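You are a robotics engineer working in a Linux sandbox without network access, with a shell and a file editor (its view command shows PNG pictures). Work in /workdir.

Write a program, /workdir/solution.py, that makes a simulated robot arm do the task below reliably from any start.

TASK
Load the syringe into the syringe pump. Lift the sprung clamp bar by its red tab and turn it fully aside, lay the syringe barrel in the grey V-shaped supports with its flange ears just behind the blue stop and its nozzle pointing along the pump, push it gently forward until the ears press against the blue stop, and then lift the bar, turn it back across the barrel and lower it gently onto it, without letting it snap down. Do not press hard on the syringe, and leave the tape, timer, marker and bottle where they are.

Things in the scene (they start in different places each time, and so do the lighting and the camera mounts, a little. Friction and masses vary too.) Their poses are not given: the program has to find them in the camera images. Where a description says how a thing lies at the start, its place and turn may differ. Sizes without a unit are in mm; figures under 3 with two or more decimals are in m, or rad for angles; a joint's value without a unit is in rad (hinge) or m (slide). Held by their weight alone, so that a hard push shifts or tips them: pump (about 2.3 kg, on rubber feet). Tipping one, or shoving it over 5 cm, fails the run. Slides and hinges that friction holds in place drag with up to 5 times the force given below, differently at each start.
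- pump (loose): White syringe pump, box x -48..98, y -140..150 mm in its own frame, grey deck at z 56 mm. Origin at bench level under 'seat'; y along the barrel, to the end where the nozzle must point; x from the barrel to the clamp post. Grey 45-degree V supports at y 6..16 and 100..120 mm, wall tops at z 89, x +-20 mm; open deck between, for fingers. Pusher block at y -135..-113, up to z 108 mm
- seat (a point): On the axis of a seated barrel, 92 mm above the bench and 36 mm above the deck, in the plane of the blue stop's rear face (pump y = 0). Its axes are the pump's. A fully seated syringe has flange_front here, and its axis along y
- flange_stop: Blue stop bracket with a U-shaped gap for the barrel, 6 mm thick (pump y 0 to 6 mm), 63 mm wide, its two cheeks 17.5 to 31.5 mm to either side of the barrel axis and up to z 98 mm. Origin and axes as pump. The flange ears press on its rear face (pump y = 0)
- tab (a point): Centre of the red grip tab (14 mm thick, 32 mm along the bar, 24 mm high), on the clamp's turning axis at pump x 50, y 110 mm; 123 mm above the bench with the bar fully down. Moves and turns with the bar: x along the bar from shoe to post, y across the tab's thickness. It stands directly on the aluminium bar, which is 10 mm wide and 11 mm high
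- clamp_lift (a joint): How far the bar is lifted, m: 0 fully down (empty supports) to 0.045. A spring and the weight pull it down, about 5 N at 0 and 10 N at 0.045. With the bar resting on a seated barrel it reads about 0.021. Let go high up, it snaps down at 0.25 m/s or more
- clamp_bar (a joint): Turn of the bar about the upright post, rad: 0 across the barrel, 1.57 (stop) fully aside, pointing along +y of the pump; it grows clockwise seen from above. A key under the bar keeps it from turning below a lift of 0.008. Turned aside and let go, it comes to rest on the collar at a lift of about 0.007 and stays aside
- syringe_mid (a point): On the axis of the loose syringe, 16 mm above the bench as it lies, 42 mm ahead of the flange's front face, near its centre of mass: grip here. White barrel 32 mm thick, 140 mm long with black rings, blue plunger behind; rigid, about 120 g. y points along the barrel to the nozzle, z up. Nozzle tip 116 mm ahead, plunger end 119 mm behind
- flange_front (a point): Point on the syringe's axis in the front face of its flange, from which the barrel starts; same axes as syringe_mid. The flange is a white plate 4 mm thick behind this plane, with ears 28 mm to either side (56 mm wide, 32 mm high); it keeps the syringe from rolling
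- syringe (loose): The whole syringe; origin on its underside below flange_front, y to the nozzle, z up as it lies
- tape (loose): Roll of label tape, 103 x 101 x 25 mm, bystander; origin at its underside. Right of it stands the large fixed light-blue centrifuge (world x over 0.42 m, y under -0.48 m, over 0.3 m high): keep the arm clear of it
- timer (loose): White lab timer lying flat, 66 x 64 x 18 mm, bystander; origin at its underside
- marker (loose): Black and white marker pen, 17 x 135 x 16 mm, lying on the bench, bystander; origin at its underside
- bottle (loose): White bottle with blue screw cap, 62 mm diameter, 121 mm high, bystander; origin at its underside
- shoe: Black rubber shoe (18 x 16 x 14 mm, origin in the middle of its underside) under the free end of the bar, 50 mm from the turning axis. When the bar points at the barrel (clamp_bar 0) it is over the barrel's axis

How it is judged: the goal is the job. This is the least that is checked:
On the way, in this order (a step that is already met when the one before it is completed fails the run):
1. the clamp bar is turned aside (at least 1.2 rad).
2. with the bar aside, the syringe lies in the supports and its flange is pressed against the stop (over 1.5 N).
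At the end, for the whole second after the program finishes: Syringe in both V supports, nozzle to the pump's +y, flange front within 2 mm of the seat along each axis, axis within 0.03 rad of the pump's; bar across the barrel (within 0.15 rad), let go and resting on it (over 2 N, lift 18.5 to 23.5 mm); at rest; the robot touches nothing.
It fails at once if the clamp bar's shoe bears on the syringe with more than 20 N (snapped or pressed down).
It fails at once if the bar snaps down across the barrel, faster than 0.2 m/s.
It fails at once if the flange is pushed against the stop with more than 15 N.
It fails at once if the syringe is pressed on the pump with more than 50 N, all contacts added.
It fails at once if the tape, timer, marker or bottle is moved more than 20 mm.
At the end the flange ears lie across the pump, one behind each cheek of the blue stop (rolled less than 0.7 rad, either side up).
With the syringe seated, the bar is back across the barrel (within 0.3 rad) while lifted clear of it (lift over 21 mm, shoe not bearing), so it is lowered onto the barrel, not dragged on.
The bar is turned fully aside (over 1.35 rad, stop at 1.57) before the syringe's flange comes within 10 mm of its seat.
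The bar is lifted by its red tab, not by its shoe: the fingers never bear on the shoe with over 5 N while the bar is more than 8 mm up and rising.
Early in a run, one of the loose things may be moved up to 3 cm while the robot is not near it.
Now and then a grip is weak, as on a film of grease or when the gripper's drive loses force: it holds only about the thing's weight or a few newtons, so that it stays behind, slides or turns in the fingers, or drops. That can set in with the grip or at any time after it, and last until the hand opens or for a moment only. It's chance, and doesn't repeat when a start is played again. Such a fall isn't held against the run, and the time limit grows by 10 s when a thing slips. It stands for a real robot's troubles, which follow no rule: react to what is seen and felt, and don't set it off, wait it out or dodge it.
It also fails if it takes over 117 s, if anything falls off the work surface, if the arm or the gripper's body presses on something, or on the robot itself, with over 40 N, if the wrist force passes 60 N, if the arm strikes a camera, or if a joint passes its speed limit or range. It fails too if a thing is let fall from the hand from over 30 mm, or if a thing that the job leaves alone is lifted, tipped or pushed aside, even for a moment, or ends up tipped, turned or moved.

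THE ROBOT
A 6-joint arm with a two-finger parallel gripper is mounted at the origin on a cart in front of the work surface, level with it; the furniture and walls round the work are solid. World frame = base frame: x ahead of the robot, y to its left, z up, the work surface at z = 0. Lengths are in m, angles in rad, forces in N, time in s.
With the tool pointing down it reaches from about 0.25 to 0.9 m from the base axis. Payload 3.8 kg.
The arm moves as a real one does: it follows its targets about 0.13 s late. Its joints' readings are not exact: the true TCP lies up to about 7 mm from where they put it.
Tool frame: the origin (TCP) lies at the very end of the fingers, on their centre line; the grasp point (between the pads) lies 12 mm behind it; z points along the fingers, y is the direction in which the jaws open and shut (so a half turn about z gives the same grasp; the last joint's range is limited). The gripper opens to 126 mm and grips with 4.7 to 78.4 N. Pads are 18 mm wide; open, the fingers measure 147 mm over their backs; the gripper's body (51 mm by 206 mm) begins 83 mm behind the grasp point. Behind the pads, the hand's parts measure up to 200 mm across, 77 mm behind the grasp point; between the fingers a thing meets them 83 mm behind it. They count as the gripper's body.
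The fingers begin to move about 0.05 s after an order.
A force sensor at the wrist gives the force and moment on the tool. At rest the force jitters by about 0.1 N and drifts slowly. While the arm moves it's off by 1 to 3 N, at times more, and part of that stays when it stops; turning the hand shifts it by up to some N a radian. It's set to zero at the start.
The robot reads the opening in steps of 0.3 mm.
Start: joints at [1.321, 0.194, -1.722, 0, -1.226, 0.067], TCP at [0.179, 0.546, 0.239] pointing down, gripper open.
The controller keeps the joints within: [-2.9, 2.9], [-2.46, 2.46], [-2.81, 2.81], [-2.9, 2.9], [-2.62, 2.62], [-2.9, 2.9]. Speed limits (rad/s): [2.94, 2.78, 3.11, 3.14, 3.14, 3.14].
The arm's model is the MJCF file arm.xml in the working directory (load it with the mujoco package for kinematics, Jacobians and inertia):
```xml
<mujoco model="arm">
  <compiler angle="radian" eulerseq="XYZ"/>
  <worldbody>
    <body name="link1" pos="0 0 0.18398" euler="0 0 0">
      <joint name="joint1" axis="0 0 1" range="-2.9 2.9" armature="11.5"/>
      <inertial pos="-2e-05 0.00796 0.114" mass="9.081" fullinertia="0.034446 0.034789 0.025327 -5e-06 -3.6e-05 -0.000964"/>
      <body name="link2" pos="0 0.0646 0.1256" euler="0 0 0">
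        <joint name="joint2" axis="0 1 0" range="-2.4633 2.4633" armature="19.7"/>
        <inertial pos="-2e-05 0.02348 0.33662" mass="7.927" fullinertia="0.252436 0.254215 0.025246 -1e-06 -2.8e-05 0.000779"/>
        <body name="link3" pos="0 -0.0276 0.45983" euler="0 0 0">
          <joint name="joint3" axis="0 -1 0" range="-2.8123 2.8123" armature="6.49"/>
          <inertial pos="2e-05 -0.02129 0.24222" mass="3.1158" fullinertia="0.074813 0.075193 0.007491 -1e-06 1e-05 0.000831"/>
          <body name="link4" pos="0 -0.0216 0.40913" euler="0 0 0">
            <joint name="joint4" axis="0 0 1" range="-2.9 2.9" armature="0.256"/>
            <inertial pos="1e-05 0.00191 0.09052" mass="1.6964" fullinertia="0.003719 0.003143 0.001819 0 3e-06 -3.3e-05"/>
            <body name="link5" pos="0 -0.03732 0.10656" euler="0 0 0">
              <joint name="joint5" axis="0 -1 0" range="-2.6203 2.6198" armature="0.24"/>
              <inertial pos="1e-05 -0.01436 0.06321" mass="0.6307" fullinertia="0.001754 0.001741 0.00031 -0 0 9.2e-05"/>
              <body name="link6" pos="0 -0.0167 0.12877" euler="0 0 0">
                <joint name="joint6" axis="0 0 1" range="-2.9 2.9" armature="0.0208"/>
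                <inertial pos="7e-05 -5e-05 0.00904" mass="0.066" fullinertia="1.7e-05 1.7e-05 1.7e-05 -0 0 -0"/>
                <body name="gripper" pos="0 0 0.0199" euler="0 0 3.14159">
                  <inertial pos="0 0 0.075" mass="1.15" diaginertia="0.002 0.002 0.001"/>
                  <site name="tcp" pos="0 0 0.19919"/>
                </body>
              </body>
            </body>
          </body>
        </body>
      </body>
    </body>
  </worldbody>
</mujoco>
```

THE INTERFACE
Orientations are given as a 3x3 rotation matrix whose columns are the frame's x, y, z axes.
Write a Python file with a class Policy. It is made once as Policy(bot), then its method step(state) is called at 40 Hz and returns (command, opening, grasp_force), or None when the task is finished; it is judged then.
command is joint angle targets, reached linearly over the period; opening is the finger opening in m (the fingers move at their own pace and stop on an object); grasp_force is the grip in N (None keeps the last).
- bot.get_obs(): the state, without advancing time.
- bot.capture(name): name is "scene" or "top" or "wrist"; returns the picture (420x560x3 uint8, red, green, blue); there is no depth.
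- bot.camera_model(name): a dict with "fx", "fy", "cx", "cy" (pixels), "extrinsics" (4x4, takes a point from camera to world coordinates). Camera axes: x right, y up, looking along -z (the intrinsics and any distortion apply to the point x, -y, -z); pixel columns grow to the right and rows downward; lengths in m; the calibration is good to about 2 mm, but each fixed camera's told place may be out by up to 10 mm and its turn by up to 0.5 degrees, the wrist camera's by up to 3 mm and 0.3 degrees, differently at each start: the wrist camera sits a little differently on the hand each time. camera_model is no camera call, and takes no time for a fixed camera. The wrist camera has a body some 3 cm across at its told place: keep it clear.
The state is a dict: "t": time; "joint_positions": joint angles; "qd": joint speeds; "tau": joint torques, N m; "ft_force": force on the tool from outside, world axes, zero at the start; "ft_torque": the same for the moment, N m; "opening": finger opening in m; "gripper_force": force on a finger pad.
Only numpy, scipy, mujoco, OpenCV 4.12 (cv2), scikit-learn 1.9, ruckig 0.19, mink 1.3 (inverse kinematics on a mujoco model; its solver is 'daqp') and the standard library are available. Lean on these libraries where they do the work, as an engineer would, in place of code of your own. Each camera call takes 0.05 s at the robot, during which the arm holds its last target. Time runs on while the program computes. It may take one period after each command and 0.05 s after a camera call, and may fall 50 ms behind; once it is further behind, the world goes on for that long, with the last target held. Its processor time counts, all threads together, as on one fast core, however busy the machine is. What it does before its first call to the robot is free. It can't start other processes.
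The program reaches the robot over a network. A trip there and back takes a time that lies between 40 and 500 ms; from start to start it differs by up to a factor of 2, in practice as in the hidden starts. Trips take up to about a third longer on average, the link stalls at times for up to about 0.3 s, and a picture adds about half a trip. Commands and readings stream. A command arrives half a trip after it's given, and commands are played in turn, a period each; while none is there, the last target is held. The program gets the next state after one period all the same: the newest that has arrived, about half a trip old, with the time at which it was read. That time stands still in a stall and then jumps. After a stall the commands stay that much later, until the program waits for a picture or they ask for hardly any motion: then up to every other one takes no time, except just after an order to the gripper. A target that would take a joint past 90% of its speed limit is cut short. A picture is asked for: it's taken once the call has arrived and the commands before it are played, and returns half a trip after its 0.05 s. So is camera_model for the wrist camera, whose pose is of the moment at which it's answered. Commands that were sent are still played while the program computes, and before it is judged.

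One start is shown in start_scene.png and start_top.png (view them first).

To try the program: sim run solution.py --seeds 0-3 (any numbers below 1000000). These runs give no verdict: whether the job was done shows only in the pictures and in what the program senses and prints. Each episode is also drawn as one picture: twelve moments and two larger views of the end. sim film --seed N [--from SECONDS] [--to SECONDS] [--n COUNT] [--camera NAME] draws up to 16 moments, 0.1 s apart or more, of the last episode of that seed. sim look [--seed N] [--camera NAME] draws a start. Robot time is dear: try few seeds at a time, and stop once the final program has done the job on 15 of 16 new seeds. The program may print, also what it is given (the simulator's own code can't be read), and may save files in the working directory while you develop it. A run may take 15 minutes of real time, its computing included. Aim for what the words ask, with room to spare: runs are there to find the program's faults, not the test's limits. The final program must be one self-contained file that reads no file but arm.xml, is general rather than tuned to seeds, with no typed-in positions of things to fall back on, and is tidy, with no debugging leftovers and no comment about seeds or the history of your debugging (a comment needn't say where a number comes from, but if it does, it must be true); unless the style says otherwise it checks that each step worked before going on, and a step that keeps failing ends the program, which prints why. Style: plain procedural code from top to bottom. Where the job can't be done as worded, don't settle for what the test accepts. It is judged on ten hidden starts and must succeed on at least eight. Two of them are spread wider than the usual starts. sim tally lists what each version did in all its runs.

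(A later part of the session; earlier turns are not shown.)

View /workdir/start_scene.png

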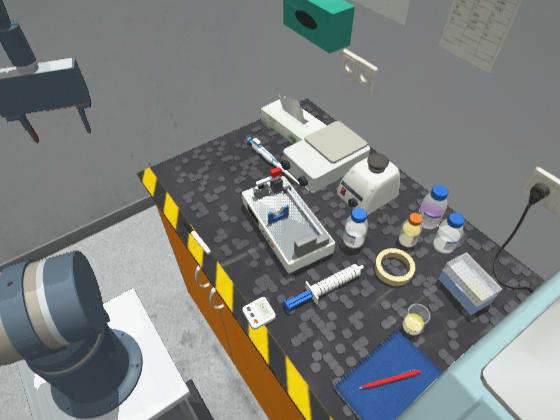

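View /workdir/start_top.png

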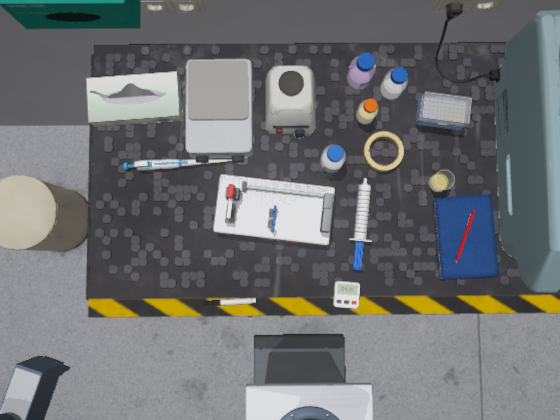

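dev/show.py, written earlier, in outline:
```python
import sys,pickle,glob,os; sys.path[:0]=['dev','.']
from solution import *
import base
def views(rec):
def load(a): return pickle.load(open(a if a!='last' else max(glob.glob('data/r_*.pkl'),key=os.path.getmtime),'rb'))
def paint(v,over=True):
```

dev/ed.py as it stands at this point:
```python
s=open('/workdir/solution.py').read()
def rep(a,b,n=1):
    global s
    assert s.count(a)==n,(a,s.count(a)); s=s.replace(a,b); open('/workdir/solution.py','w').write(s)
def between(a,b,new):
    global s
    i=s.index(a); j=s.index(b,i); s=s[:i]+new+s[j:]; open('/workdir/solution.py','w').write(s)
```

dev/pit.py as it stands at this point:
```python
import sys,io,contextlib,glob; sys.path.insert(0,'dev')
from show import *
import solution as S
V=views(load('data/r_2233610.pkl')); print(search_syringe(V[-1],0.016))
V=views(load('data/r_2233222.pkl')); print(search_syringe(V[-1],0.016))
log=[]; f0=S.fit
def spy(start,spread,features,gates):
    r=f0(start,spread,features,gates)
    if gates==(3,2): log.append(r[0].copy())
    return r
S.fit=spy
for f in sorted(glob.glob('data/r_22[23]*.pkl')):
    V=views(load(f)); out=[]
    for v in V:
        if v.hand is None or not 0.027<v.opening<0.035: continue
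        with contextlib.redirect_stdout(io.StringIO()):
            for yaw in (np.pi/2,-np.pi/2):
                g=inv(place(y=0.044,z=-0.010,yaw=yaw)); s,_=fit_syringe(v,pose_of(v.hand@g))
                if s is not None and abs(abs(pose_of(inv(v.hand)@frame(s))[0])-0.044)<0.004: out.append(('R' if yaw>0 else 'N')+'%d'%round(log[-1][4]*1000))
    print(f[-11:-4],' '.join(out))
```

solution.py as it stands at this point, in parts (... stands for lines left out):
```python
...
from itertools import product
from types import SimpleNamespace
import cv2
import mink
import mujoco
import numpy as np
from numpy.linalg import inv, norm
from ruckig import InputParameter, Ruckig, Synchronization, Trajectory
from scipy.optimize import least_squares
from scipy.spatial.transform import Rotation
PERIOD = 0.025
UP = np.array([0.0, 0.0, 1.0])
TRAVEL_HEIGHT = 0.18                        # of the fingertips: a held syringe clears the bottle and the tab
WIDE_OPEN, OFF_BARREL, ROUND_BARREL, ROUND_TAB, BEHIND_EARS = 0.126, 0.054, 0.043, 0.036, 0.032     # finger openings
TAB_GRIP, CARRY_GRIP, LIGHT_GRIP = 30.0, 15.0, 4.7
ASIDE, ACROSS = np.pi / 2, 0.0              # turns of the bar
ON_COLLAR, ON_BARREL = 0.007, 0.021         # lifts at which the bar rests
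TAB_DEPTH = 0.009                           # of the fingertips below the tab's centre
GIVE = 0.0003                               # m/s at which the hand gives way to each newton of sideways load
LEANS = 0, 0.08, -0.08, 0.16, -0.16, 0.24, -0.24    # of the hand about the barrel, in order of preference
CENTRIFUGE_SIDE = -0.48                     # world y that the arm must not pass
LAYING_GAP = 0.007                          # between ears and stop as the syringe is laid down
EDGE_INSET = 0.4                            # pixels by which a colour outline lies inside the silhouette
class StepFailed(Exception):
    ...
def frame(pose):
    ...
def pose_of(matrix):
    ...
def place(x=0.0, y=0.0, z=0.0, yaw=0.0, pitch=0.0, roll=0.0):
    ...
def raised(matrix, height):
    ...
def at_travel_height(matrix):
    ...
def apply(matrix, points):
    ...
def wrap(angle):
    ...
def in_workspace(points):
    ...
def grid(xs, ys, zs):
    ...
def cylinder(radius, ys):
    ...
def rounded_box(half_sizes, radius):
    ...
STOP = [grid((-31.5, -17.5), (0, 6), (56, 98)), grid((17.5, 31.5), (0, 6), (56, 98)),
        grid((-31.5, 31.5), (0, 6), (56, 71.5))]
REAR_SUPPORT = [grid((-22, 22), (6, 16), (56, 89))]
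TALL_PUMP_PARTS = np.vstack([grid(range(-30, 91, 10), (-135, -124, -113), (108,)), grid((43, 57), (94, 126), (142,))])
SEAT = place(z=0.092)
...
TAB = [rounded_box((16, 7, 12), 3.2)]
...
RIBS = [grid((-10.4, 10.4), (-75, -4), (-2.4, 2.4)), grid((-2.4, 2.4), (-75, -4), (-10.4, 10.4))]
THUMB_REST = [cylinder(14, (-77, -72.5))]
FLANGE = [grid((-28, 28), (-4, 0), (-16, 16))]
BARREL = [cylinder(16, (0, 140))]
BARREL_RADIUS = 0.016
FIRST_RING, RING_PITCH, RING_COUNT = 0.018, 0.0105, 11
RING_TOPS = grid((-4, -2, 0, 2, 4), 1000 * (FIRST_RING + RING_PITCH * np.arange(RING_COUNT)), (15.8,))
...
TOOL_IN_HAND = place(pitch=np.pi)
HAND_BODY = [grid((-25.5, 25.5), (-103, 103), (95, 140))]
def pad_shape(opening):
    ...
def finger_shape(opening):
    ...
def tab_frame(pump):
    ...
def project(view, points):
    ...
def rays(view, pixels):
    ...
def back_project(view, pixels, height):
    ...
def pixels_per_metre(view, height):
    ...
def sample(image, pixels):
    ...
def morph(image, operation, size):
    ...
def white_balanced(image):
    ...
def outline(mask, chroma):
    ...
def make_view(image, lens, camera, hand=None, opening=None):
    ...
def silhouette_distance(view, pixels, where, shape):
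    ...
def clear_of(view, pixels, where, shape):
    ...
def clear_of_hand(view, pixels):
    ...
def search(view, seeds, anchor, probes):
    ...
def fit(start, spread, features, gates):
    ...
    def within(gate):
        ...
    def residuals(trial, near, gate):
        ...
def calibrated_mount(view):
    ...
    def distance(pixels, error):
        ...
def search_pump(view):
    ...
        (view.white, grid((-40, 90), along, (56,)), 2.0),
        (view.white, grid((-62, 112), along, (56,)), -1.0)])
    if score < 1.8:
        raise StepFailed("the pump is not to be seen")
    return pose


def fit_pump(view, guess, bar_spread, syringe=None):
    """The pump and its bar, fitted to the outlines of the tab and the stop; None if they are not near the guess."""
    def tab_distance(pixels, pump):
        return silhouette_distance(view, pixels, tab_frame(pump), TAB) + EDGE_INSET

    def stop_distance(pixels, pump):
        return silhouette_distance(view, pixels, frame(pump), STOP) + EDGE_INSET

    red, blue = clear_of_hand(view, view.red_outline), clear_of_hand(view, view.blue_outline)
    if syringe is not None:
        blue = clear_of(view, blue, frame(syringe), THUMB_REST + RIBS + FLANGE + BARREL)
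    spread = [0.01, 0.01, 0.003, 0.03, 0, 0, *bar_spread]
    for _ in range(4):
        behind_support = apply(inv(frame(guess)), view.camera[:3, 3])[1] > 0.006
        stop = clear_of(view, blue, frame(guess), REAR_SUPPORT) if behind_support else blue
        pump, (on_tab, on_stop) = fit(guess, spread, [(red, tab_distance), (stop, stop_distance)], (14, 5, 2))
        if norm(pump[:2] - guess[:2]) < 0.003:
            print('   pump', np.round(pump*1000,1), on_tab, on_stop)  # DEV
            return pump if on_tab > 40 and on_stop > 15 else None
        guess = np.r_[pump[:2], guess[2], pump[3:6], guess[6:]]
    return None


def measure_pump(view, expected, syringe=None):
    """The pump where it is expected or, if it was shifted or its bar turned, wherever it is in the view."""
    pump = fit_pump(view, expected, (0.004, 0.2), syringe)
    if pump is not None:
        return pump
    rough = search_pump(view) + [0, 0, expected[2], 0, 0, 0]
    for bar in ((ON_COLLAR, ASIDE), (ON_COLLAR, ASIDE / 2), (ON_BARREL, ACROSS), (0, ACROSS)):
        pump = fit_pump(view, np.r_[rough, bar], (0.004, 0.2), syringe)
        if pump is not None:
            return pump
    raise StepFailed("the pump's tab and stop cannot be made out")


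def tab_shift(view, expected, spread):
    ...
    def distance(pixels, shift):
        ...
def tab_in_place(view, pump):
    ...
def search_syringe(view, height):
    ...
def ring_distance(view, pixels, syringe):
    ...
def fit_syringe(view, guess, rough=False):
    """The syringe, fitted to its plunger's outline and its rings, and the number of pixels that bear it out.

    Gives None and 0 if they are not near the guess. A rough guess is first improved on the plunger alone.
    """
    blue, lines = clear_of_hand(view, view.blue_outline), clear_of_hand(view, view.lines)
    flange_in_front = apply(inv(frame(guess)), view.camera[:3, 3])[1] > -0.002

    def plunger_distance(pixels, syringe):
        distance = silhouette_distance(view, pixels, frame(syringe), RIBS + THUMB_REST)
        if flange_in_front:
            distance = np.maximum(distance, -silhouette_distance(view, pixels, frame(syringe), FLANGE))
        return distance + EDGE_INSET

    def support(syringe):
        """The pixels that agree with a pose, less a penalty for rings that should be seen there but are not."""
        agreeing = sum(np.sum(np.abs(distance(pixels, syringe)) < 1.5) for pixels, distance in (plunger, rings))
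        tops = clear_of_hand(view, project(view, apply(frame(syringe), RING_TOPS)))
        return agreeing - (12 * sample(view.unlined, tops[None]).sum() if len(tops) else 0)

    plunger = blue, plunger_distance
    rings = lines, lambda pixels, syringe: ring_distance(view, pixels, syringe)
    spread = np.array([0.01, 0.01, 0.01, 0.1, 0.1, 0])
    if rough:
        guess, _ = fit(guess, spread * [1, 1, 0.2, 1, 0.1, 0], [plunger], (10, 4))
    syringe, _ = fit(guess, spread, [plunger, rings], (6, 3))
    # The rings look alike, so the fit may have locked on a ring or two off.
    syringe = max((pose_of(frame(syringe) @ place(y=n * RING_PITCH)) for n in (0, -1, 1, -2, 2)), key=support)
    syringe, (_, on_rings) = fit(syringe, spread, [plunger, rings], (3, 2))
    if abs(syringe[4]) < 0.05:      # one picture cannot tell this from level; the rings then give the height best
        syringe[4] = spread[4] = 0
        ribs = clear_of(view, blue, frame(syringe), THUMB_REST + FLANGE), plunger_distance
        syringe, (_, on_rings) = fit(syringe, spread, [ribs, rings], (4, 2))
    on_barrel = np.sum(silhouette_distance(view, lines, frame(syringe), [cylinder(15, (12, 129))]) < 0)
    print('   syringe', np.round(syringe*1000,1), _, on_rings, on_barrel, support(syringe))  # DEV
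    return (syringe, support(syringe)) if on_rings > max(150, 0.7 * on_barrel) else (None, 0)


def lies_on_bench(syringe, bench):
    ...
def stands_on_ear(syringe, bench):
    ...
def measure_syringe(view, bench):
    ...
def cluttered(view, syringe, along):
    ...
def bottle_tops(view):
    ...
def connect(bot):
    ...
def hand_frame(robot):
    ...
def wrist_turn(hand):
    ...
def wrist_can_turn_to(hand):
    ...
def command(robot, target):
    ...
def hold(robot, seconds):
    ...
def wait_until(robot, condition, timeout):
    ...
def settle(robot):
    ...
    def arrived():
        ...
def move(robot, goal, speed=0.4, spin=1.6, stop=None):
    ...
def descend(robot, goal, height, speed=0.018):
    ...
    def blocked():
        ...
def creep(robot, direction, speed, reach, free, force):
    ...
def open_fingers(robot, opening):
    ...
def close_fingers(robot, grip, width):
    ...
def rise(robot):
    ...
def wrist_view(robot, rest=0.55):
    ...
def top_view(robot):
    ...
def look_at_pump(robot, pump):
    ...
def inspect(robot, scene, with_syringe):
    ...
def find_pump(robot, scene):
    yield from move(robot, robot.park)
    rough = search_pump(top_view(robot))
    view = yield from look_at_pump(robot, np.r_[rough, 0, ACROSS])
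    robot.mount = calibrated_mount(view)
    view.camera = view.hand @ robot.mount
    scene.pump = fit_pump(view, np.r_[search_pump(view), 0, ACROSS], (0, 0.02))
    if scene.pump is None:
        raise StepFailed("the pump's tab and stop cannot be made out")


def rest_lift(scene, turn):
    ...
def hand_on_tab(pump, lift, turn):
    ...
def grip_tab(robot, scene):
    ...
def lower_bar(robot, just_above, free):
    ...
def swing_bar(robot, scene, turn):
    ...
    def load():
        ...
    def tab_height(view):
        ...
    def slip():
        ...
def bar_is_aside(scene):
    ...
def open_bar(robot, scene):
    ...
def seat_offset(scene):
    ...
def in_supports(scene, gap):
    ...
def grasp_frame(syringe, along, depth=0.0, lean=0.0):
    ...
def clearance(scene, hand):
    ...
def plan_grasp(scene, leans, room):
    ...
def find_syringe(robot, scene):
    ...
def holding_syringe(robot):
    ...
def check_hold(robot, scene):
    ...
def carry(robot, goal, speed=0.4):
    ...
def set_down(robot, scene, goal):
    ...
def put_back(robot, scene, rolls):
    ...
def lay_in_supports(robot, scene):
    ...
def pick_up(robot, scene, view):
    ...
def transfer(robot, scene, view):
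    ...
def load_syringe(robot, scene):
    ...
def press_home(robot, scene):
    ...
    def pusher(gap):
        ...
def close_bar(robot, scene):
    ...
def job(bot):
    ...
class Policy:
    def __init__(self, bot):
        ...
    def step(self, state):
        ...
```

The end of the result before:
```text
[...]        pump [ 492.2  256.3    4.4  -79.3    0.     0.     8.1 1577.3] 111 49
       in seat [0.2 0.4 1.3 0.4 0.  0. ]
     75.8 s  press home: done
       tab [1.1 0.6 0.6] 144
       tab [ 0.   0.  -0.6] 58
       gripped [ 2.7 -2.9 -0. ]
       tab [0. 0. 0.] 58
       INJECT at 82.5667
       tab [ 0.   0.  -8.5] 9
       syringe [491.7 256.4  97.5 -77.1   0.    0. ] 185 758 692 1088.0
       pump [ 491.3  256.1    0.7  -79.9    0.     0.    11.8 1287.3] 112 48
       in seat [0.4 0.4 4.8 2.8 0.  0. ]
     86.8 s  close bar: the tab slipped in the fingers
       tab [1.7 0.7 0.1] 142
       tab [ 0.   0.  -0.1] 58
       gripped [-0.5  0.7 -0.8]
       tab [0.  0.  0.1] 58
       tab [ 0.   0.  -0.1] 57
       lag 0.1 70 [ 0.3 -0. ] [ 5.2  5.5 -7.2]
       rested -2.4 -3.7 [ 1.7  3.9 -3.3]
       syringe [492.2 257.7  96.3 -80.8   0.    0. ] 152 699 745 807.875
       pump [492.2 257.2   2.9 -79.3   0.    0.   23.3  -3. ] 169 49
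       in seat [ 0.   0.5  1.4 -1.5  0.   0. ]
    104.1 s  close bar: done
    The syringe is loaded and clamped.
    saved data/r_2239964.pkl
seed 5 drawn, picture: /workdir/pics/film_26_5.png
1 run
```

```bash
cd /workdir && cat > dev/tilt.py <<'E'
import sys,io,contextlib,glob; sys.path.insert(0,'dev')
from show import *
import solution as S
log=[]; f0=S.fit
def spy(start,spread,features,gates):
    r=f0(start,spread,features,gates)
    if gates==(3,2): log.append((r[0].copy(),features))
    return r
S.fit=spy
crops=[]
for f in sorted(glob.glob('data/r_22[123]*.pkl')):
    V=views(load(f))
    for v in V:
        if v.hand is None or v.opening<0.1 or v.hand[1,3]>0.02 and not (f.endswith('2230238.pkl') and 38<v.t<39): continue
        with contextlib.redirect_stdout(io.StringIO()):
            r=search_syringe(v,0.020); log.clear(); s,_=fit_syringe(v,r,rough=True)
        if s is None: continue
        free,feat=log[-1]
        def sc(p): return [int(np.sum(np.abs(d(px,p))<1.2)) for px,d in feat],[round(float(np.sqrt(np.mean(np.minimum(np.abs(e[np.abs(e)<2.5]),2.5)**2))),2) for e in [d(px,p) for px,d in feat]]
        g=free.copy(); g[2]=0.0203; g[4]=0; g[:2]=back_project(v,project(v,free[None,:3]),0.0203)[0,:2]
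        flat,_=f0(g,[.01,.01,.001,.1,0,0],feat,(6,3,2))
        g[2]=0.0335; g[4]=-0.095;g[:2]=back_project(v,project(v,free[None,:3]),0.0335)[0,:2]
        ear,_=f0(g,[.01,.01,.001,.1,0,0],feat,(6,3,2))
        print(f[-11:-4],'%5.1f'%v.t,'free z %.1f p %4.0f'%(free[2]*1e3,free[4]*1e3),sc(free),'flat %.1f'%(flat[2]*1e3),sc(flat),'ear %.1f'%(ear[2]*1e3),sc(ear))
        if f[-11:-4] in('2239964','2230238') and len(crops)<6:
            c=project(v,free[None,:3])[0].round().astype(int); im=cv2.resize(v.im[max(c[1]-110,0):,c[0]-40:c[0]+40][:200,:,::-1],None,fx=4,fy=4,interpolation=cv2.INTER_CUBIC); o=np.array([c[0]-40,max(c[1]-110,0)])
            for p in v.blue_outline: cv2.circle(im,tuple(((p-o+.5)*4).astype(int)),1,(0,255,0),-1)
            for part in RIBS+THUMB_REST: cv2.polylines(im,[cv2.convexHull(((project(v,apply(frame(flat),part))-o+.5)*4).astype(np.int32))],True,(0,0,255))
            crops.append(im)
cv2.imwrite('m.png',np.hstack(crops))
E
python dev/tilt.py
```

View /workdir/m.png

```text
2216148  21.8 free z 23.2 p  -17 ([176, 482], [0.8, 0.74]) flat 21.4 ([176, 478], [0.87, 0.75]) ear 34.9 ([133, 453], [1.03, 0.85])
Traceback (most recent call last):
  File "/workdir/dev/tilt.py", line 16, in <module>
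    r=search_syringe(v,0.020); log.clear(); s,_=fit_syringe(v,r,rough=True)
                                                ~~~~~~~~~~~^^^^^^^^^^^^^^^^
  File "/workdir/solution.py", line 385, in fit_syringe
    flange_in_front = apply(inv(frame(guess)), view.camera[:3, 3])[1] > -0.002
                                ~~~~~^^^^^^^
  File "/workdir/solution.py", line 46, in frame
    matrix[:3, :3] = Rotation.from_euler("ZXY", pose[3:6]).as_matrix()
                                                ~~~~^^^^^
TypeError: 'NoneType' object is not subscriptable
```

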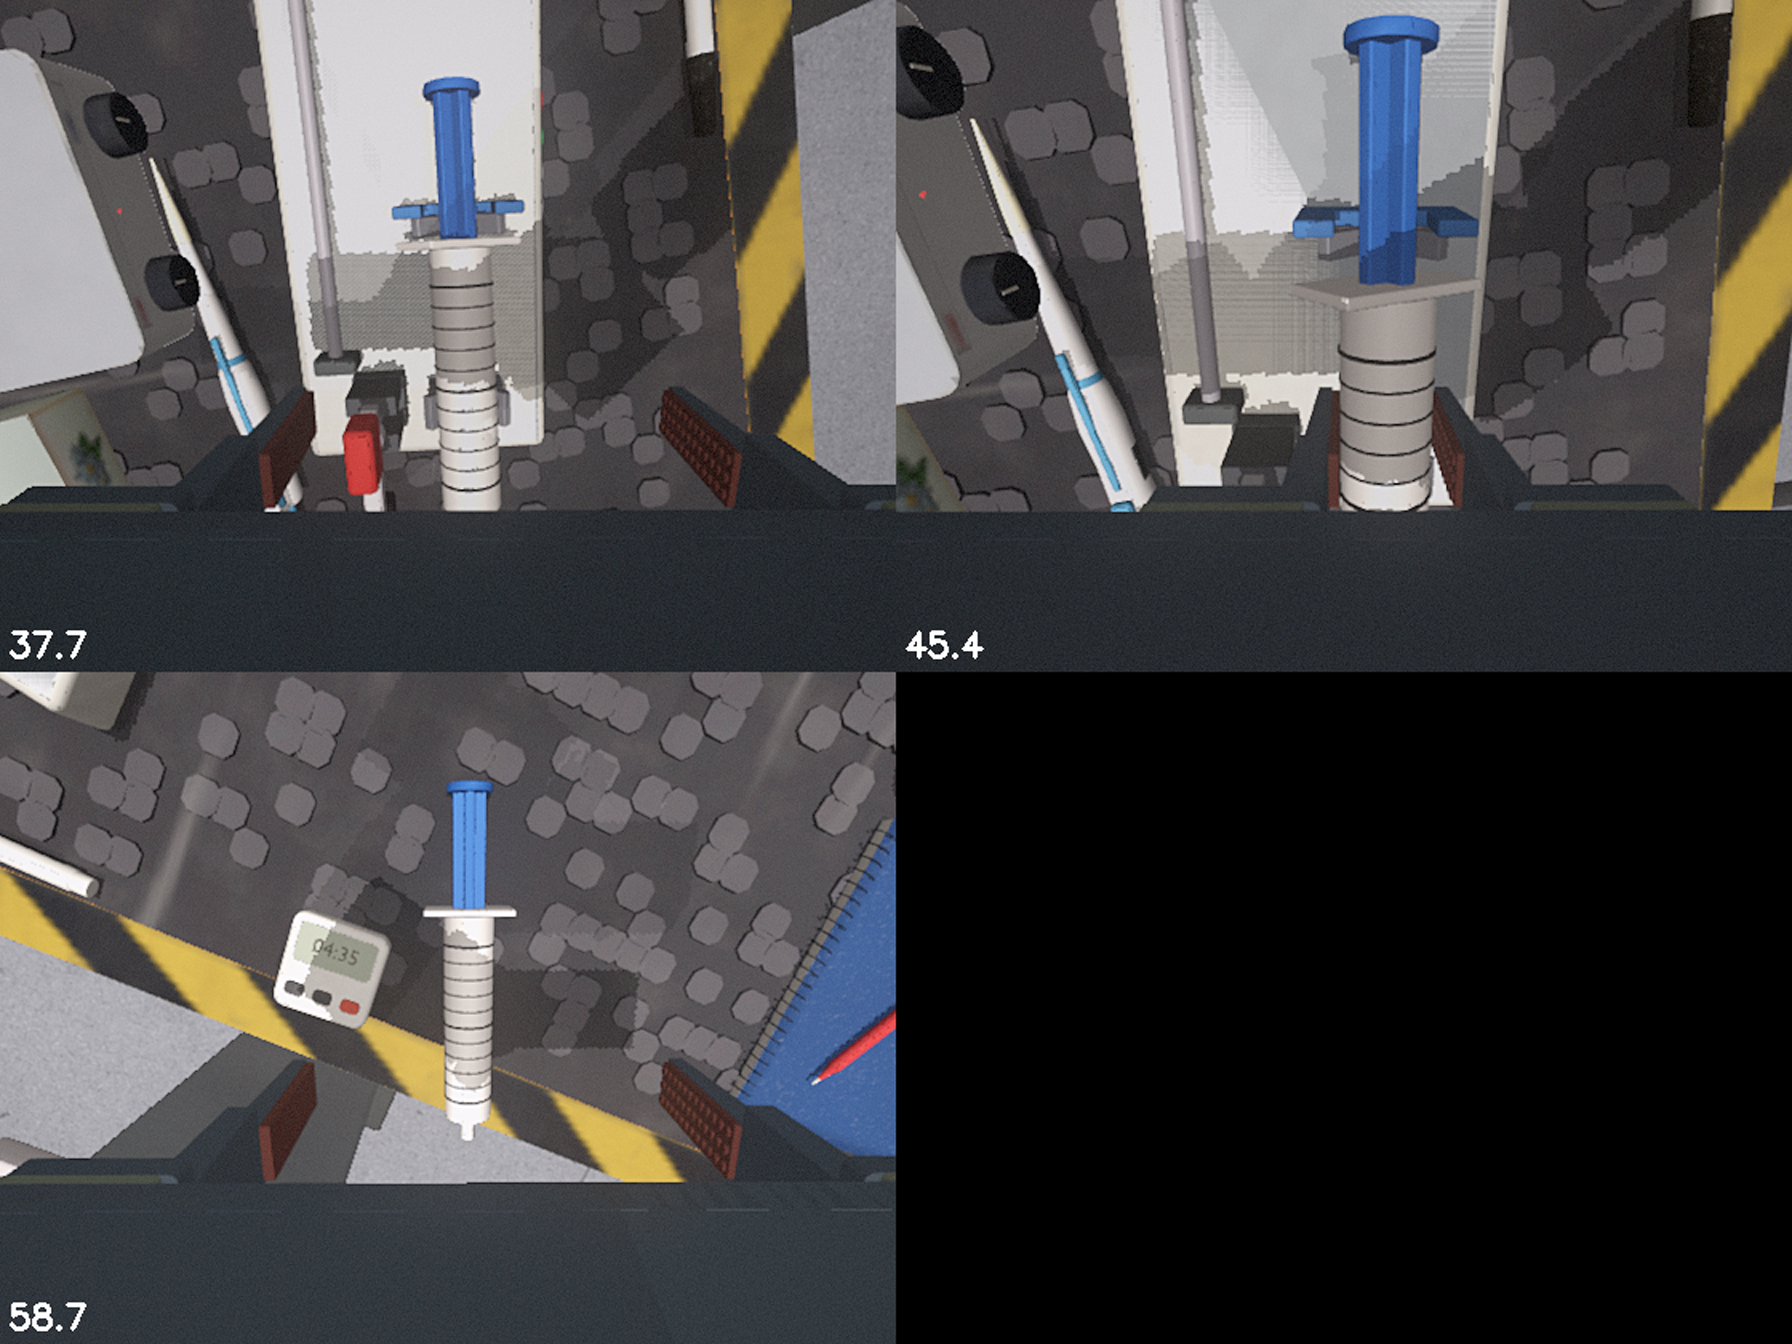

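```bash
cd /workdir && sed -i 's/s,_=fit_syringe(v,r,rough=True)/s=None if r is None else fit_syringe(v,r,rough=True)[0]/' dev/tilt.py && python dev/tilt.py
```

View /workdir/m.png

```text
2216148  21.8 free z 23.2 p  -17 ([176, 482], [0.8, 0.74]) flat 21.4 ([176, 478], [0.87, 0.75]) ear 34.9 ([133, 453], [1.03, 0.85])
2218043  42.1 free z 21.0 p    4 ([156, 503], [0.2, 0.6]) flat 20.7 ([156, 502], [0.2, 0.61]) ear 30.4 ([98, 405], [0.72, 1.01])
2218966  47.2 free z 21.7 p   -1 ([207, 455], [0.26, 0.89]) flat 21.3 ([207, 455], [0.27, 0.89]) ear 34.3 ([156, 415], [0.91, 1.0])
2218966  54.5 free z 21.8 p   -1 ([200, 481], [0.2, 0.92]) flat 21.2 ([200, 484], [0.22, 0.9]) ear 34.7 ([164, 416], [0.82, 1.09])
2219610  25.8 free z 21.2 p   11 ([138, 456], [0.19, 0.52]) flat 20.6 ([138, 453], [0.15, 0.55]) ear 30.5 ([99, 374], [0.78, 1.0])
2225477  21.6 free z 23.0 p   -9 ([210, 461], [0.2, 0.55]) flat 21.8 ([210, 461], [0.3, 0.55]) ear 35.0 ([161, 420], [0.86, 0.81])
2225527  20.9 free z 23.6 p  -24 ([209, 488], [0.18, 0.62]) flat 21.2 ([209, 481], [0.4, 0.65]) ear 34.7 ([162, 470], [0.88, 0.76])
2225535  23.5 free z 22.6 p   -3 ([211, 461], [0.2, 0.57]) flat 21.7 ([211, 462], [0.26, 0.55]) ear 35.3 ([163, 412], [0.91, 0.84])
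2227101  21.6 free z 23.1 p  -11 ([210, 469], [0.22, 0.59]) flat 21.6 ([210, 469], [0.35, 0.59]) ear 34.9 ([160, 432], [0.83, 0.8])
2227171  24.0 free z 21.9 p  -12 ([204, 446], [0.21, 0.63]) flat 20.8 ([204, 446], [0.25, 0.65]) ear 34.3 ([156, 414], [0.85, 0.82])
2227227  21.5 free z 22.9 p  -19 ([208, 517], [0.18, 0.63]) flat 21.1 ([208, 509], [0.33, 0.65]) ear 34.8 ([161, 486], [0.91, 0.75])
2227482  25.6 free z 21.3 p   12 ([153, 495], [0.23, 0.77]) flat 20.7 ([153, 492], [0.25, 0.77]) ear 30.8 ([98, 421], [1.0, 1.06])
2227482  43.7 free z 20.8 p   20 ([128, 477], [0.25, 0.79]) flat 20.4 ([128, 477], [0.3, 0.79]) ear 30.6 ([91, 383], [0.69, 1.12])
2227482  63.0 free z 20.3 p   14 ([128, 488], [0.22, 0.77]) flat 20.2 ([128, 488], [0.25, 0.78]) ear 30.4 ([92, 347], [0.64, 1.16])
2229128  22.4 free z 23.7 p   -8 ([206, 479], [0.18, 0.6]) flat 22.1 ([206, 478], [0.33, 0.61]) ear 35.7 ([167, 414], [0.78, 0.85])
2229128  35.1 free z 22.4 p  -14 ([204, 486], [0.19, 0.78]) flat 20.9 ([204, 473], [0.27, 0.76]) ear 34.5 ([163, 456], [0.77, 0.88])
2230238  23.4 free z 23.1 p  -13 ([206, 519], [0.19, 0.61]) flat 21.4 ([206, 512], [0.32, 0.62]) ear 35.1 ([177, 465], [0.71, 0.82])
2230238  38.6 free z 33.8 p  -93 ([215, 572], [0.26, 0.72]) flat 18.9 ([168, 535], [0.83, 0.8]) ear 33.9 ([214, 572], [0.26, 0.72])
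2230238  59.9 free z 35.1 p  -99 ([219, 518], [0.25, 0.67]) flat 19.2 ([147, 484], [0.92, 0.79]) ear 34.3 ([219, 518], [0.27, 0.67])
2230238  69.8 free z 34.1 p  -97 ([216, 489], [0.23, 0.7]) flat 18.9 ([155, 444], [0.88, 0.86]) ear 33.8 ([216, 491], [0.23, 0.72])
2230238  89.6 free z 35.1 p -102 ([218, 491], [0.26, 0.65]) flat 19.1 ([153, 468], [0.92, 0.78]) ear 34.2 ([218, 492], [0.28, 0.65])
2231073  38.6 free z 21.0 p    9 ([156, 517], [0.2, 0.5]) flat 20.5 ([156, 509], [0.19, 0.52]) ear 30.8 ([100, 436], [0.77, 0.87])
2233222  23.4 free z 23.2 p  -15 ([204, 492], [0.18, 0.61]) flat 21.4 ([204, 484], [0.33, 0.62]) ear 35.2 ([172, 443], [0.74, 0.82])
2233610  22.1 free z 22.2 p  -19 ([207, 450], [0.15, 0.57]) flat 20.7 ([207, 447], [0.26, 0.59]) ear 34.0 ([160, 431], [0.98, 0.73])
2234103  27.1 free z 21.0 p    8 ([156, 500], [0.2, 0.49]) flat 20.6 ([156, 496], [0.18, 0.5]) ear 30.8 ([102, 414], [0.76, 0.9])
2236170  21.8 free z 22.2 p  -21 ([207, 455], [0.16, 0.58]) flat 20.6 ([207, 449], [0.27, 0.6]) ear 34.0 ([160, 431], [0.98, 0.74])
2236170  58.7 free z 22.0 p  -15 ([205, 486], [0.16, 0.55]) flat 20.7 ([205, 489], [0.25, 0.57]) ear 34.4 ([158, 450], [0.9, 0.73])
2239092  21.8 free z 22.1 p  -19 ([207, 460], [0.15, 0.58]) flat 20.6 ([207, 457], [0.26, 0.62]) ear 33.9 ([159, 438], [0.98, 0.75])
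2239092  37.3 free z 21.9 p  -12 ([203, 453], [0.26, 0.69]) flat 20.7 ([203, 452], [0.31, 0.69]) ear 34.1 ([158, 426], [1.07, 0.83])
2239964  22.7 free z 22.4 p  -10 ([205, 472], [0.17, 0.65]) flat 21.1 ([205, 474], [0.26, 0.66]) ear 34.8 ([159, 420], [0.86, 0.81])
2239964  42.1 free z 21.6 p  -11 ([205, 477], [0.17, 0.58]) flat 20.7 ([205, 477], [0.23, 0.59]) ear 34.3 ([159, 436], [0.88, 0.79])
```

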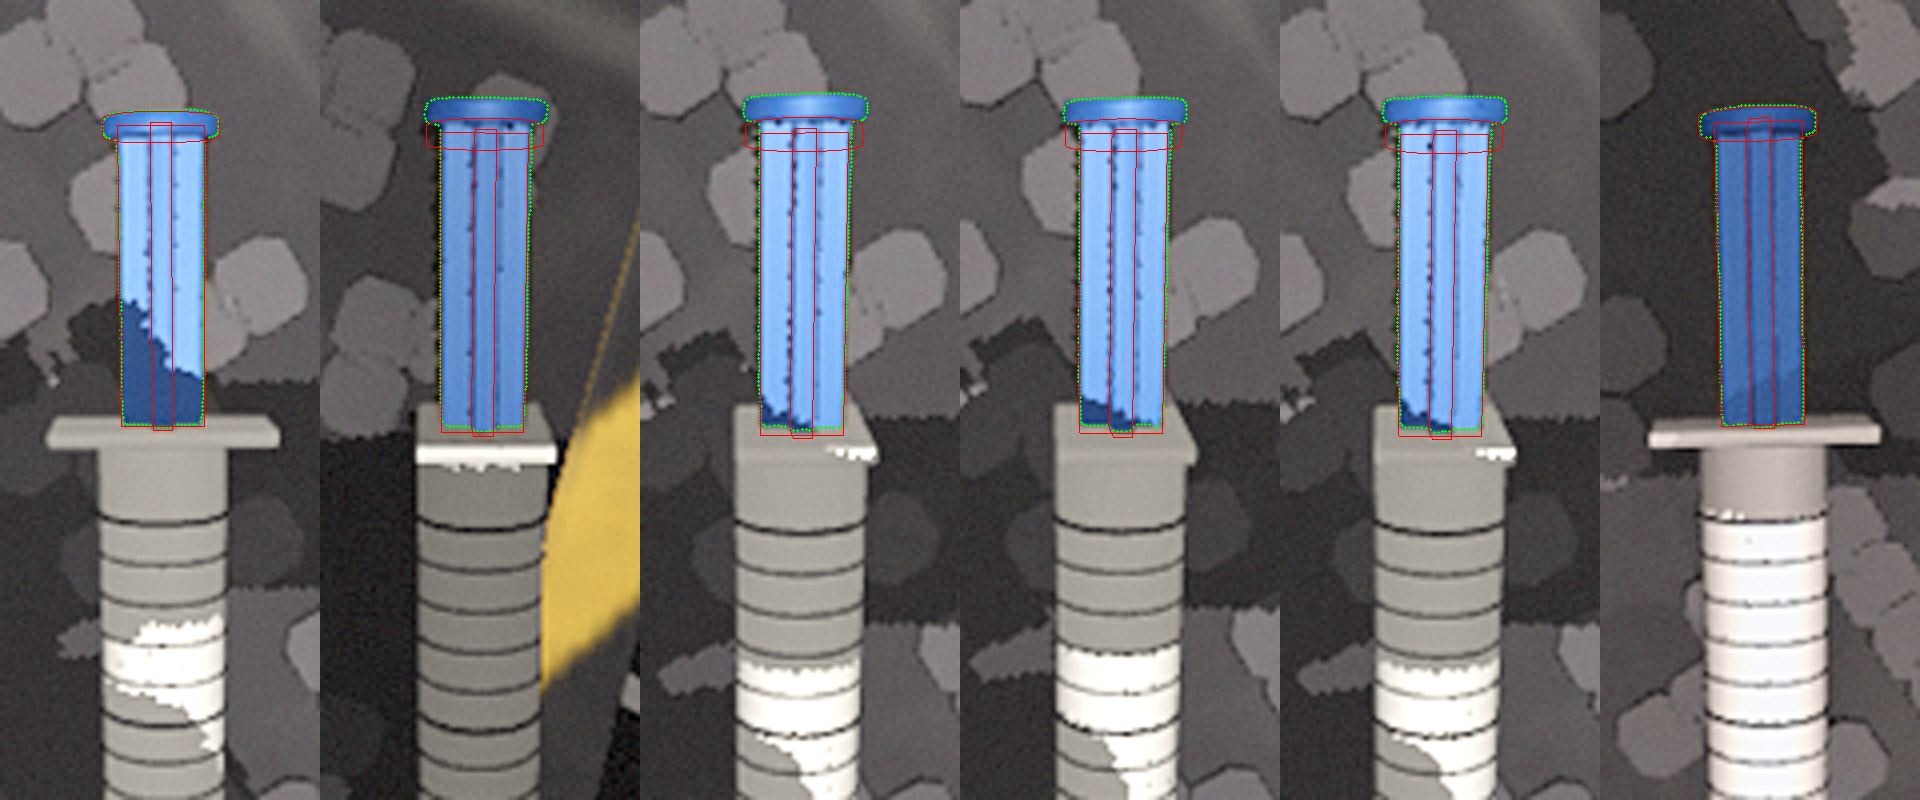

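```bash
cd /workdir && cat > dev/basin.py <<'E'
import sys,io,contextlib,glob; sys.path.insert(0,'dev')
from show import *
import solution as S
V=views(load('data/r_2239964.pkl')); v=[v for v in V if 22<v.t<23][0]
f0=S.fit
def spy(start,spread,features,gates):
    r=f0(start,spread,features,gates); print('    ',gates,np.round(np.array(start)*1e3,1),'->',np.round(r[0]*1e3,1),r[1]); return r
for b in (0.0042,0.0043,0.0044,0.0045):
    r=search_syringe(v,0.016+b); s,_=fit_syringe(v,r,rough=True)
    if s[4]!=0:
        S.fit=spy; fit_syringe(v,r,rough=True); S.fit=f0
rng=np.random.default_rng(0)
bad=0
for k in range(30):
    g=pose_of(frame(r)@place(*(rng.normal(size=2)*0.003),0,rng.normal()*0.03))
    with contextlib.redirect_stdout(io.StringIO()): s,_=fit_syringe(v,g,rough=True)
    if s is None or s[4]!=0:
        bad+=1
        if bad<3: S.fit=spy; fit_syringe(v,g,rough=True); S.fit=f0
print(bad)
E
python dev/basin.py
```

```text
   search 2.93
   syringe [ 481.8 -156.3   20.5 2541.6    0.     0. ] 132 475 415 690.0
   search 2.93
   syringe [ 483.1 -153.4   33.5 2544.8  -68.2    0. ] 157 457 425 646.0
     (10, 4) [ 483.8 -152.1   20.3 2583.1    0.     0. ] -> [ 484.2 -152.8   24.3 2545.2  -13.3    0. ] [144]
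     (6, 3) [ 484.2 -152.8   24.3 2545.2  -13.3    0. ] -> [ 483.1 -153.4   33.5 2544.8  -68.2    0. ] [157, 457]
     (3, 2) [ 483.1 -153.4   33.5 2544.8  -68.2    0. ] -> [ 483.1 -153.4   33.5 2544.8  -68.2    0. ] [157, 457]
   syringe [ 483.1 -153.4   33.5 2544.8  -68.2    0. ] 157 457 425 646.0
   search 2.93
   syringe [ 483.1 -153.4   33.5 2544.8  -68.1    0. ] 157 457 425 646.0
     (10, 4) [ 483.8 -152.1   20.4 2583.1    0.     0. ] -> [ 484.2 -152.8   24.4 2545.2  -13.3    0. ] [144]
     (6, 3) [ 484.2 -152.8   24.4 2545.2  -13.3    0. ] -> [ 483.1 -153.4   33.5 2544.8  -68.1    0. ] [157, 458]
     (3, 2) [ 483.1 -153.4   33.5 2544.8  -68.1    0. ] -> [ 483.1 -153.4   33.5 2544.8  -68.1    0. ] [157, 457]
   syringe [ 483.1 -153.4   33.5 2544.8  -68.1    0. ] 157 457 425 646.0
   search 2.93
   syringe [ 483.1 -153.3   33.7 2544.7  -69.3    0. ] 157 459 425 646.0
     (10, 4) [ 483.8 -152.1   20.5 2583.1    0.     0. ] -> [ 484.2 -152.8   24.5 2545.2  -13.3    0. ] [144]
     (6, 3) [ 484.2 -152.8   24.5 2545.2  -13.3    0. ] -> [ 483.1 -153.3   33.7 2544.8  -69.3    0. ] [157, 459]
     (3, 2) [ 483.1 -153.3   33.7 2544.8  -69.3    0. ] -> [ 483.1 -153.3   33.7 2544.7  -69.3    0. ] [157, 459]
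   syringe [ 483.1 -153.3   33.7 2544.7  -69.3    0. ] 157 459 425 646.0
     (10, 4) [ 483.7 -151.5   20.5 2602.3    0.     0. ] -> [ 484.2 -152.8   24.5 2545.3  -13.3    0. ] [144]
     (6, 3) [ 484.2 -152.8   24.5 2545.3  -13.3    0. ] -> [ 483.1 -153.3   33.6 2545.1  -68.8    0. ] [157, 460]
     (3, 2) [ 483.1 -153.3   33.6 2545.1  -68.8    0. ] -> [ 482.9 -153.9   31.1 2543.9  -57.5    0. ] [156, 462]
   syringe [ 482.9 -153.9   31.1 2543.9  -57.5    0. ] 156 462 424 652.0
     (10, 4) [ 490.1 -155.2   20.5 2545.7    0.     0. ] -> [ 484.2 -152.8   24.5 2545.1  -13.3    0. ] [144]
     (6, 3) [ 484.2 -152.8   24.5 2545.1  -13.3    0. ] -> [ 483.1 -153.3   33.5 2544.8  -68.4    0. ] [157, 457]
     (3, 2) [ 483.1 -153.3   33.5 2544.8  -68.4    0. ] -> [ 483.1 -153.3   33.5 2544.8  -68.4    0. ] [157, 456]
   syringe [ 483.1 -153.3   33.5 2544.8  -68.4    0. ] 157 456 425 646.0
9
```

```bash
cd /workdir && python - <<'E'
import sys; sys.path.insert(0,'dev')
from ed import *
rep('''    if rough:
        guess, _ = fit(guess, spread * [1, 1, 0.2, 1, 0.1, 0], [plunger], (10, 4))
''','''    if rough:       # from several starts, because one edge of the thumb rest is easily taken for the other
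        starts = [pose_of(frame(guess) @ place(y=shift)) for shift in (0, -0.005, 0.005)]
        guess, _ = max((fit(start, spread * [1, 1, 0.2, 1, 0.1, 0], [plunger], (10, 4)) for start in starts),
                       key=lambda fitted: fitted[1])
''')
E
cat > dev/basin.py <<'E'
import sys,io,contextlib,glob,time; sys.path.insert(0,'dev')
from show import *
rng=np.random.default_rng(0)
for f in sorted(glob.glob('data/r_22[123]*.pkl')):
    V=views(load(f)); T=[v for v in V if v.hand is None]; v=next(v for v in V if v.hand is not None and v.t>T[1].t)
    bad=0; zs=[]; t=time.process_time()
    with contextlib.redirect_stdout(io.StringIO()):
        r=search_syringe(v,0.0204)
        for k in range(16):
            g=pose_of(frame(r)@place(*(rng.normal(size=2)*0.0025),rng.normal()*0.001,rng.normal()*0.025))
            s,_=fit_syringe(v,g,rough=True)
            if s is None or not lies_on_bench(s,0.0043): bad+=1
            else: zs.append(s[:3]*1000)
    print(f[-11:-4],bad,np.ptp(zs,axis=0).round(1),'%.2f'%((time.process_time()-t)/16))
E
python dev/basin.py
```

```text
2216148 0 [0. 0. 0.] 0.13
2218043 0 [0. 0. 0.] 0.13
2218966 0 [0.  0.  0.1] 0.11
2219610 0 [0. 0. 0.] 0.12
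2225477 0 [0.  0.  0.1] 0.10
2225527 0 [0. 0. 0.] 0.11
2225535 0 [0. 0. 0.] 0.09
2227101 0 [0.  0.1 0.2] 0.10
2227171 0 [0.  0.  0.1] 0.10
2227227 0 [0. 0. 0.] 0.10
2227482 0 [0. 0. 0.] 0.12
2229128 0 [0. 0. 0.] 0.09
2230238 0 [0. 0. 0.] 0.10
2231073 0 [0. 0. 0.] 0.12
2233222 0 [0.  0.  0.1] 0.10
2233610 0 [0. 0. 0.] 0.10
2234103 0 [0. 0. 0.] 0.12
2236170 0 [0. 0. 0.] 0.10
2239092 0 [0. 0. 0.] 0.10
2239964 0 [0. 0. 0.] 0.10
```

```bash
cd /workdir && python - <<'E'
import sys; sys.path.insert(0,'dev')
from ed import *
rep('''def fit_pump(view, guess, bar_spread, syringe=None):
    """The pump and its bar, fitted to the outlines of the tab and the stop; None if they are not near the guess."""
''','''def fit_pump(view, guess, spread, syringe=None):
    """The pump and its bar, fitted to the outlines of the tab and the stop; None if they are not near the guess."""
''')
rep('''    spread = [0.01, 0.01, 0.003, 0.03, 0, 0, *bar_spread]
''','')
rep('''    pump = fit_pump(view, expected, (0.004, 0.2), syringe)
''','''    spread = 0.01, 0.01, 0, 0.03, 0, 0, 0.004, 0.2      # its height is known by now
    pump = fit_pump(view, expected, spread, syringe)
''')
rep("fit_pump(view, np.r_[rough, bar], (0.004, 0.2), syringe)","fit_pump(view, np.r_[rough, bar], spread, syringe)")
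rep("fit_pump(view, np.r_[search_pump(view), 0, ACROSS], (0, 0.02))","fit_pump(view, np.r_[search_pump(view), 0, ACROSS], (0.01, 0.01, 0.003, 0.03, 0, 0, 0, 0.02))")
rep("        guess = np.r_[pump[:2], guess[2], pump[3:6], guess[6:]]","        guess = np.r_[pump[:2], guess[2], pump[3:6], guess[6:]]")
E
cat > dev/pz.py <<'E'
import sys,io,contextlib,glob,time; sys.path.insert(0,'dev')
from show import *
np.set_printoptions(precision=1,suppress=True,linewidth=220)
rng=np.random.default_rng(0)
for f in sorted(glob.glob('data/r_22[23]*.pkl')):
    V=[v for v in views(load(f)) if v.hand is not None]; out=[]
    with contextlib.redirect_stdout(io.StringIO()):
        r=search_pump(V[0]); P=[]
        for k in range(8):
            g=r+np.r_[rng.normal(size=2)*0.002,0,rng.normal()*0.02,0,0]*(k>0)
            q=fit_pump(V[0],np.r_[g,0,0],(0.01,0.01,0.003,0.03,0,0,0,0.02)); P.append(np.full(8,np.nan) if q is None else q)
        p=P[0]; out.append('z %.1f ptp %s'%(p[2]*1e3,np.ptp(P,axis=0)[:4]*1e3)); n=0
        for v in V[1:]:
            h=pose_of(inv(frame(p))@v.hand)
            if v.opening<0.1 or abs(h[0])>0.05 or not -0.06<h[1]<0.12: continue
            aside=abs(h[3]+1.57)<0.2
            if not aside and abs(h[3])>0.2: continue
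            s=None
            if v.t>33: s=fit_syringe(v,pose_of(frame(p)@SEAT@place(y=-0.003)))[0]
            try: p=measure_pump(v,np.r_[p[:6],(0.007,1.57) if aside else (0.021 if v.t>40 else 0,0)],s)
            except StepFailed: out.append('FAIL'); continue
            out.append('[%.1f %.2f'%(p[6]*1e3,p[7])+('' if s is None else ' %s'%(pose_of(inv(frame(p)@SEAT)@frame(s))[:4]*1e3))+']')
    print(f[-11:-4],' '.join(out))
E
python dev/pz.py
```

```text
2225477 z 5.4 ptp [0.  0.  0.  0.4] [6.4 1.57] [6.9 1.57 [ 0.2 -7.2  0.   0.5]] [7.0 1.57 [ 0.1  0.6 -0.   0.2]] [20.9 0.00 [-0.1  0.6 -0.8 -5.4]]
2225527 z 4.9 ptp [0.1 0.  0.1 0.9] [6.6 1.58] [7.3 1.57 [ 0.1 -7.3  0.8  0.8]] [7.6 1.58 [ 0.1  0.5  0.6 -0.1]] [21.3 0.00 [-0.   0.4 -0.2 -3.8]]
2225535 z 5.4 ptp [0.  0.  0.1 0.4] [1.2 0.00] [6.9 1.56] [7.4 1.57 [ 0.  -7.9  0.4 -2.4]] [6.8 1.57 [ 0.   0.7 -0.7 -0.4]] [21.5 -0.00 [ 0.1  0.6 -0.8 -1.5]]
2227101 z 5.4 ptp [0.1 0.  0.1 0.9] [6.2 1.57] [6.9 1.57 [ 0.  -7.  -0.1 -0.6]] [6.9 1.57 [-0.   0.5  0.2 -1.8]] [20.9 0.00 [-0.   0.6 -0.7 -2.1]]
2227171 z 5.7 ptp [0.1 0.  0.1 0.9] [6.6 1.57] [7.2 1.58 [ 0.  -7.6  0.1 -1.1]] [7.4 1.57 [ 0.1  0.6 -0.1 -0.5]] [21.2 -0.00 [ 0.1  0.5 -0.2 -9.1]]
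2227227 z 5.0 ptp [0.1 0.  0.1 0.9] [6.7 1.58] [7.3 1.58 [ 0.1 -7.7  0.3 -1. ]] [7.0 1.58 [-0.   0.7 -0.6 -1.7]] [21.2 -0.00 [-0.   0.6 -1.  -6. ]]
2227482 z 5.4 ptp [0.1 0.  0.1 0.9] [0.5 -0.00] [6.7 1.57] [7.1 1.58 [ 0.2 -6.  -0.1  0.4]] [7.3 1.57 [ 0.2  0.6 -0.3 -0.4]] [21.3 -0.00 [ 0.   0.7 -0.8 -0.3]]
2229128 z 5.1 ptp [0.1 0.  0.1 0.9] [7.2 1.58] [7.8 1.58 [ 0.1 -7.3  0.8  1.1]] [7.8 1.58 [0.1 0.5 0.6 0.8]] [21.5 0.00 [ 0.2  0.5 -0.4 -2.9]]
2230238 z 5.5 ptp [0.1 0.  0.1 0.8] [6.6 1.58]
2231073 z 4.9 ptp [0.2 0.  0.1 1.6] [0.4 -0.01] [7.2 0.81] [6.6 1.58] [7.1 1.58 [-0.1 -6.9 -0.  -1.6]] [6.7 1.57 [-0.1  0.6 -0.7 -1.4]] [21.3 -0.01 [ 0.1  0.5 -0.3 -3.5]]
2233222 z 5.6 ptp [0.1 0.  0.1 1.1] [6.5 1.58]
2233610 z 5.4 ptp [0. 0. 0. 0.] [6.9 1.59]
2234103 z 5.0 ptp [0.1 0.  0.1 1.4] [0.2 -0.00] [6.5 1.58] FAIL [7.1 1.58 [  0.7 -16.    0.1   7.9]] [6.8 1.58 [ 0.   0.8 -1.1 -0. ]] [21.3 -0.00 [ 0.2  0.6 -0.7 -4.2]]
2236170 z 5.5 ptp [0.  0.  0.  0.5] [6.7 1.58] [7.2 1.57 [-0.  22.  -6.3 -1.4]] [7.1 1.58 [ 0.1 -8.8  0.3  0.1]] [7.3 1.58 [-0.   0.6  0.4  0.2]] [21.4 -0.00 [ 0.   0.5 -0.4 -3.4]]
2239092 z 5.5 ptp [0.  0.  0.  0.4] [6.8 1.59] [7.3 1.58 [ 0.  -8.7  0.4  0.5]] [7.5 1.59 [0.  0.6 0.3 0.4]] [21.4 -0.00 [ 0.   0.5 -0.3 -3.4]]
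2239964 z 5.1 ptp [0.  0.  0.  0.2] [6.5 1.58] [7.1 1.57 [ 0.1 -8.   0.4  0.4]] [7.5 1.58 [0.2 0.4 0.7 0.3]] [7.0 1.29 [0.1 0.4 0.4 0.7]] [21.1 -0.00 [-0.3  0.6 -0.8 -4. ]]
```

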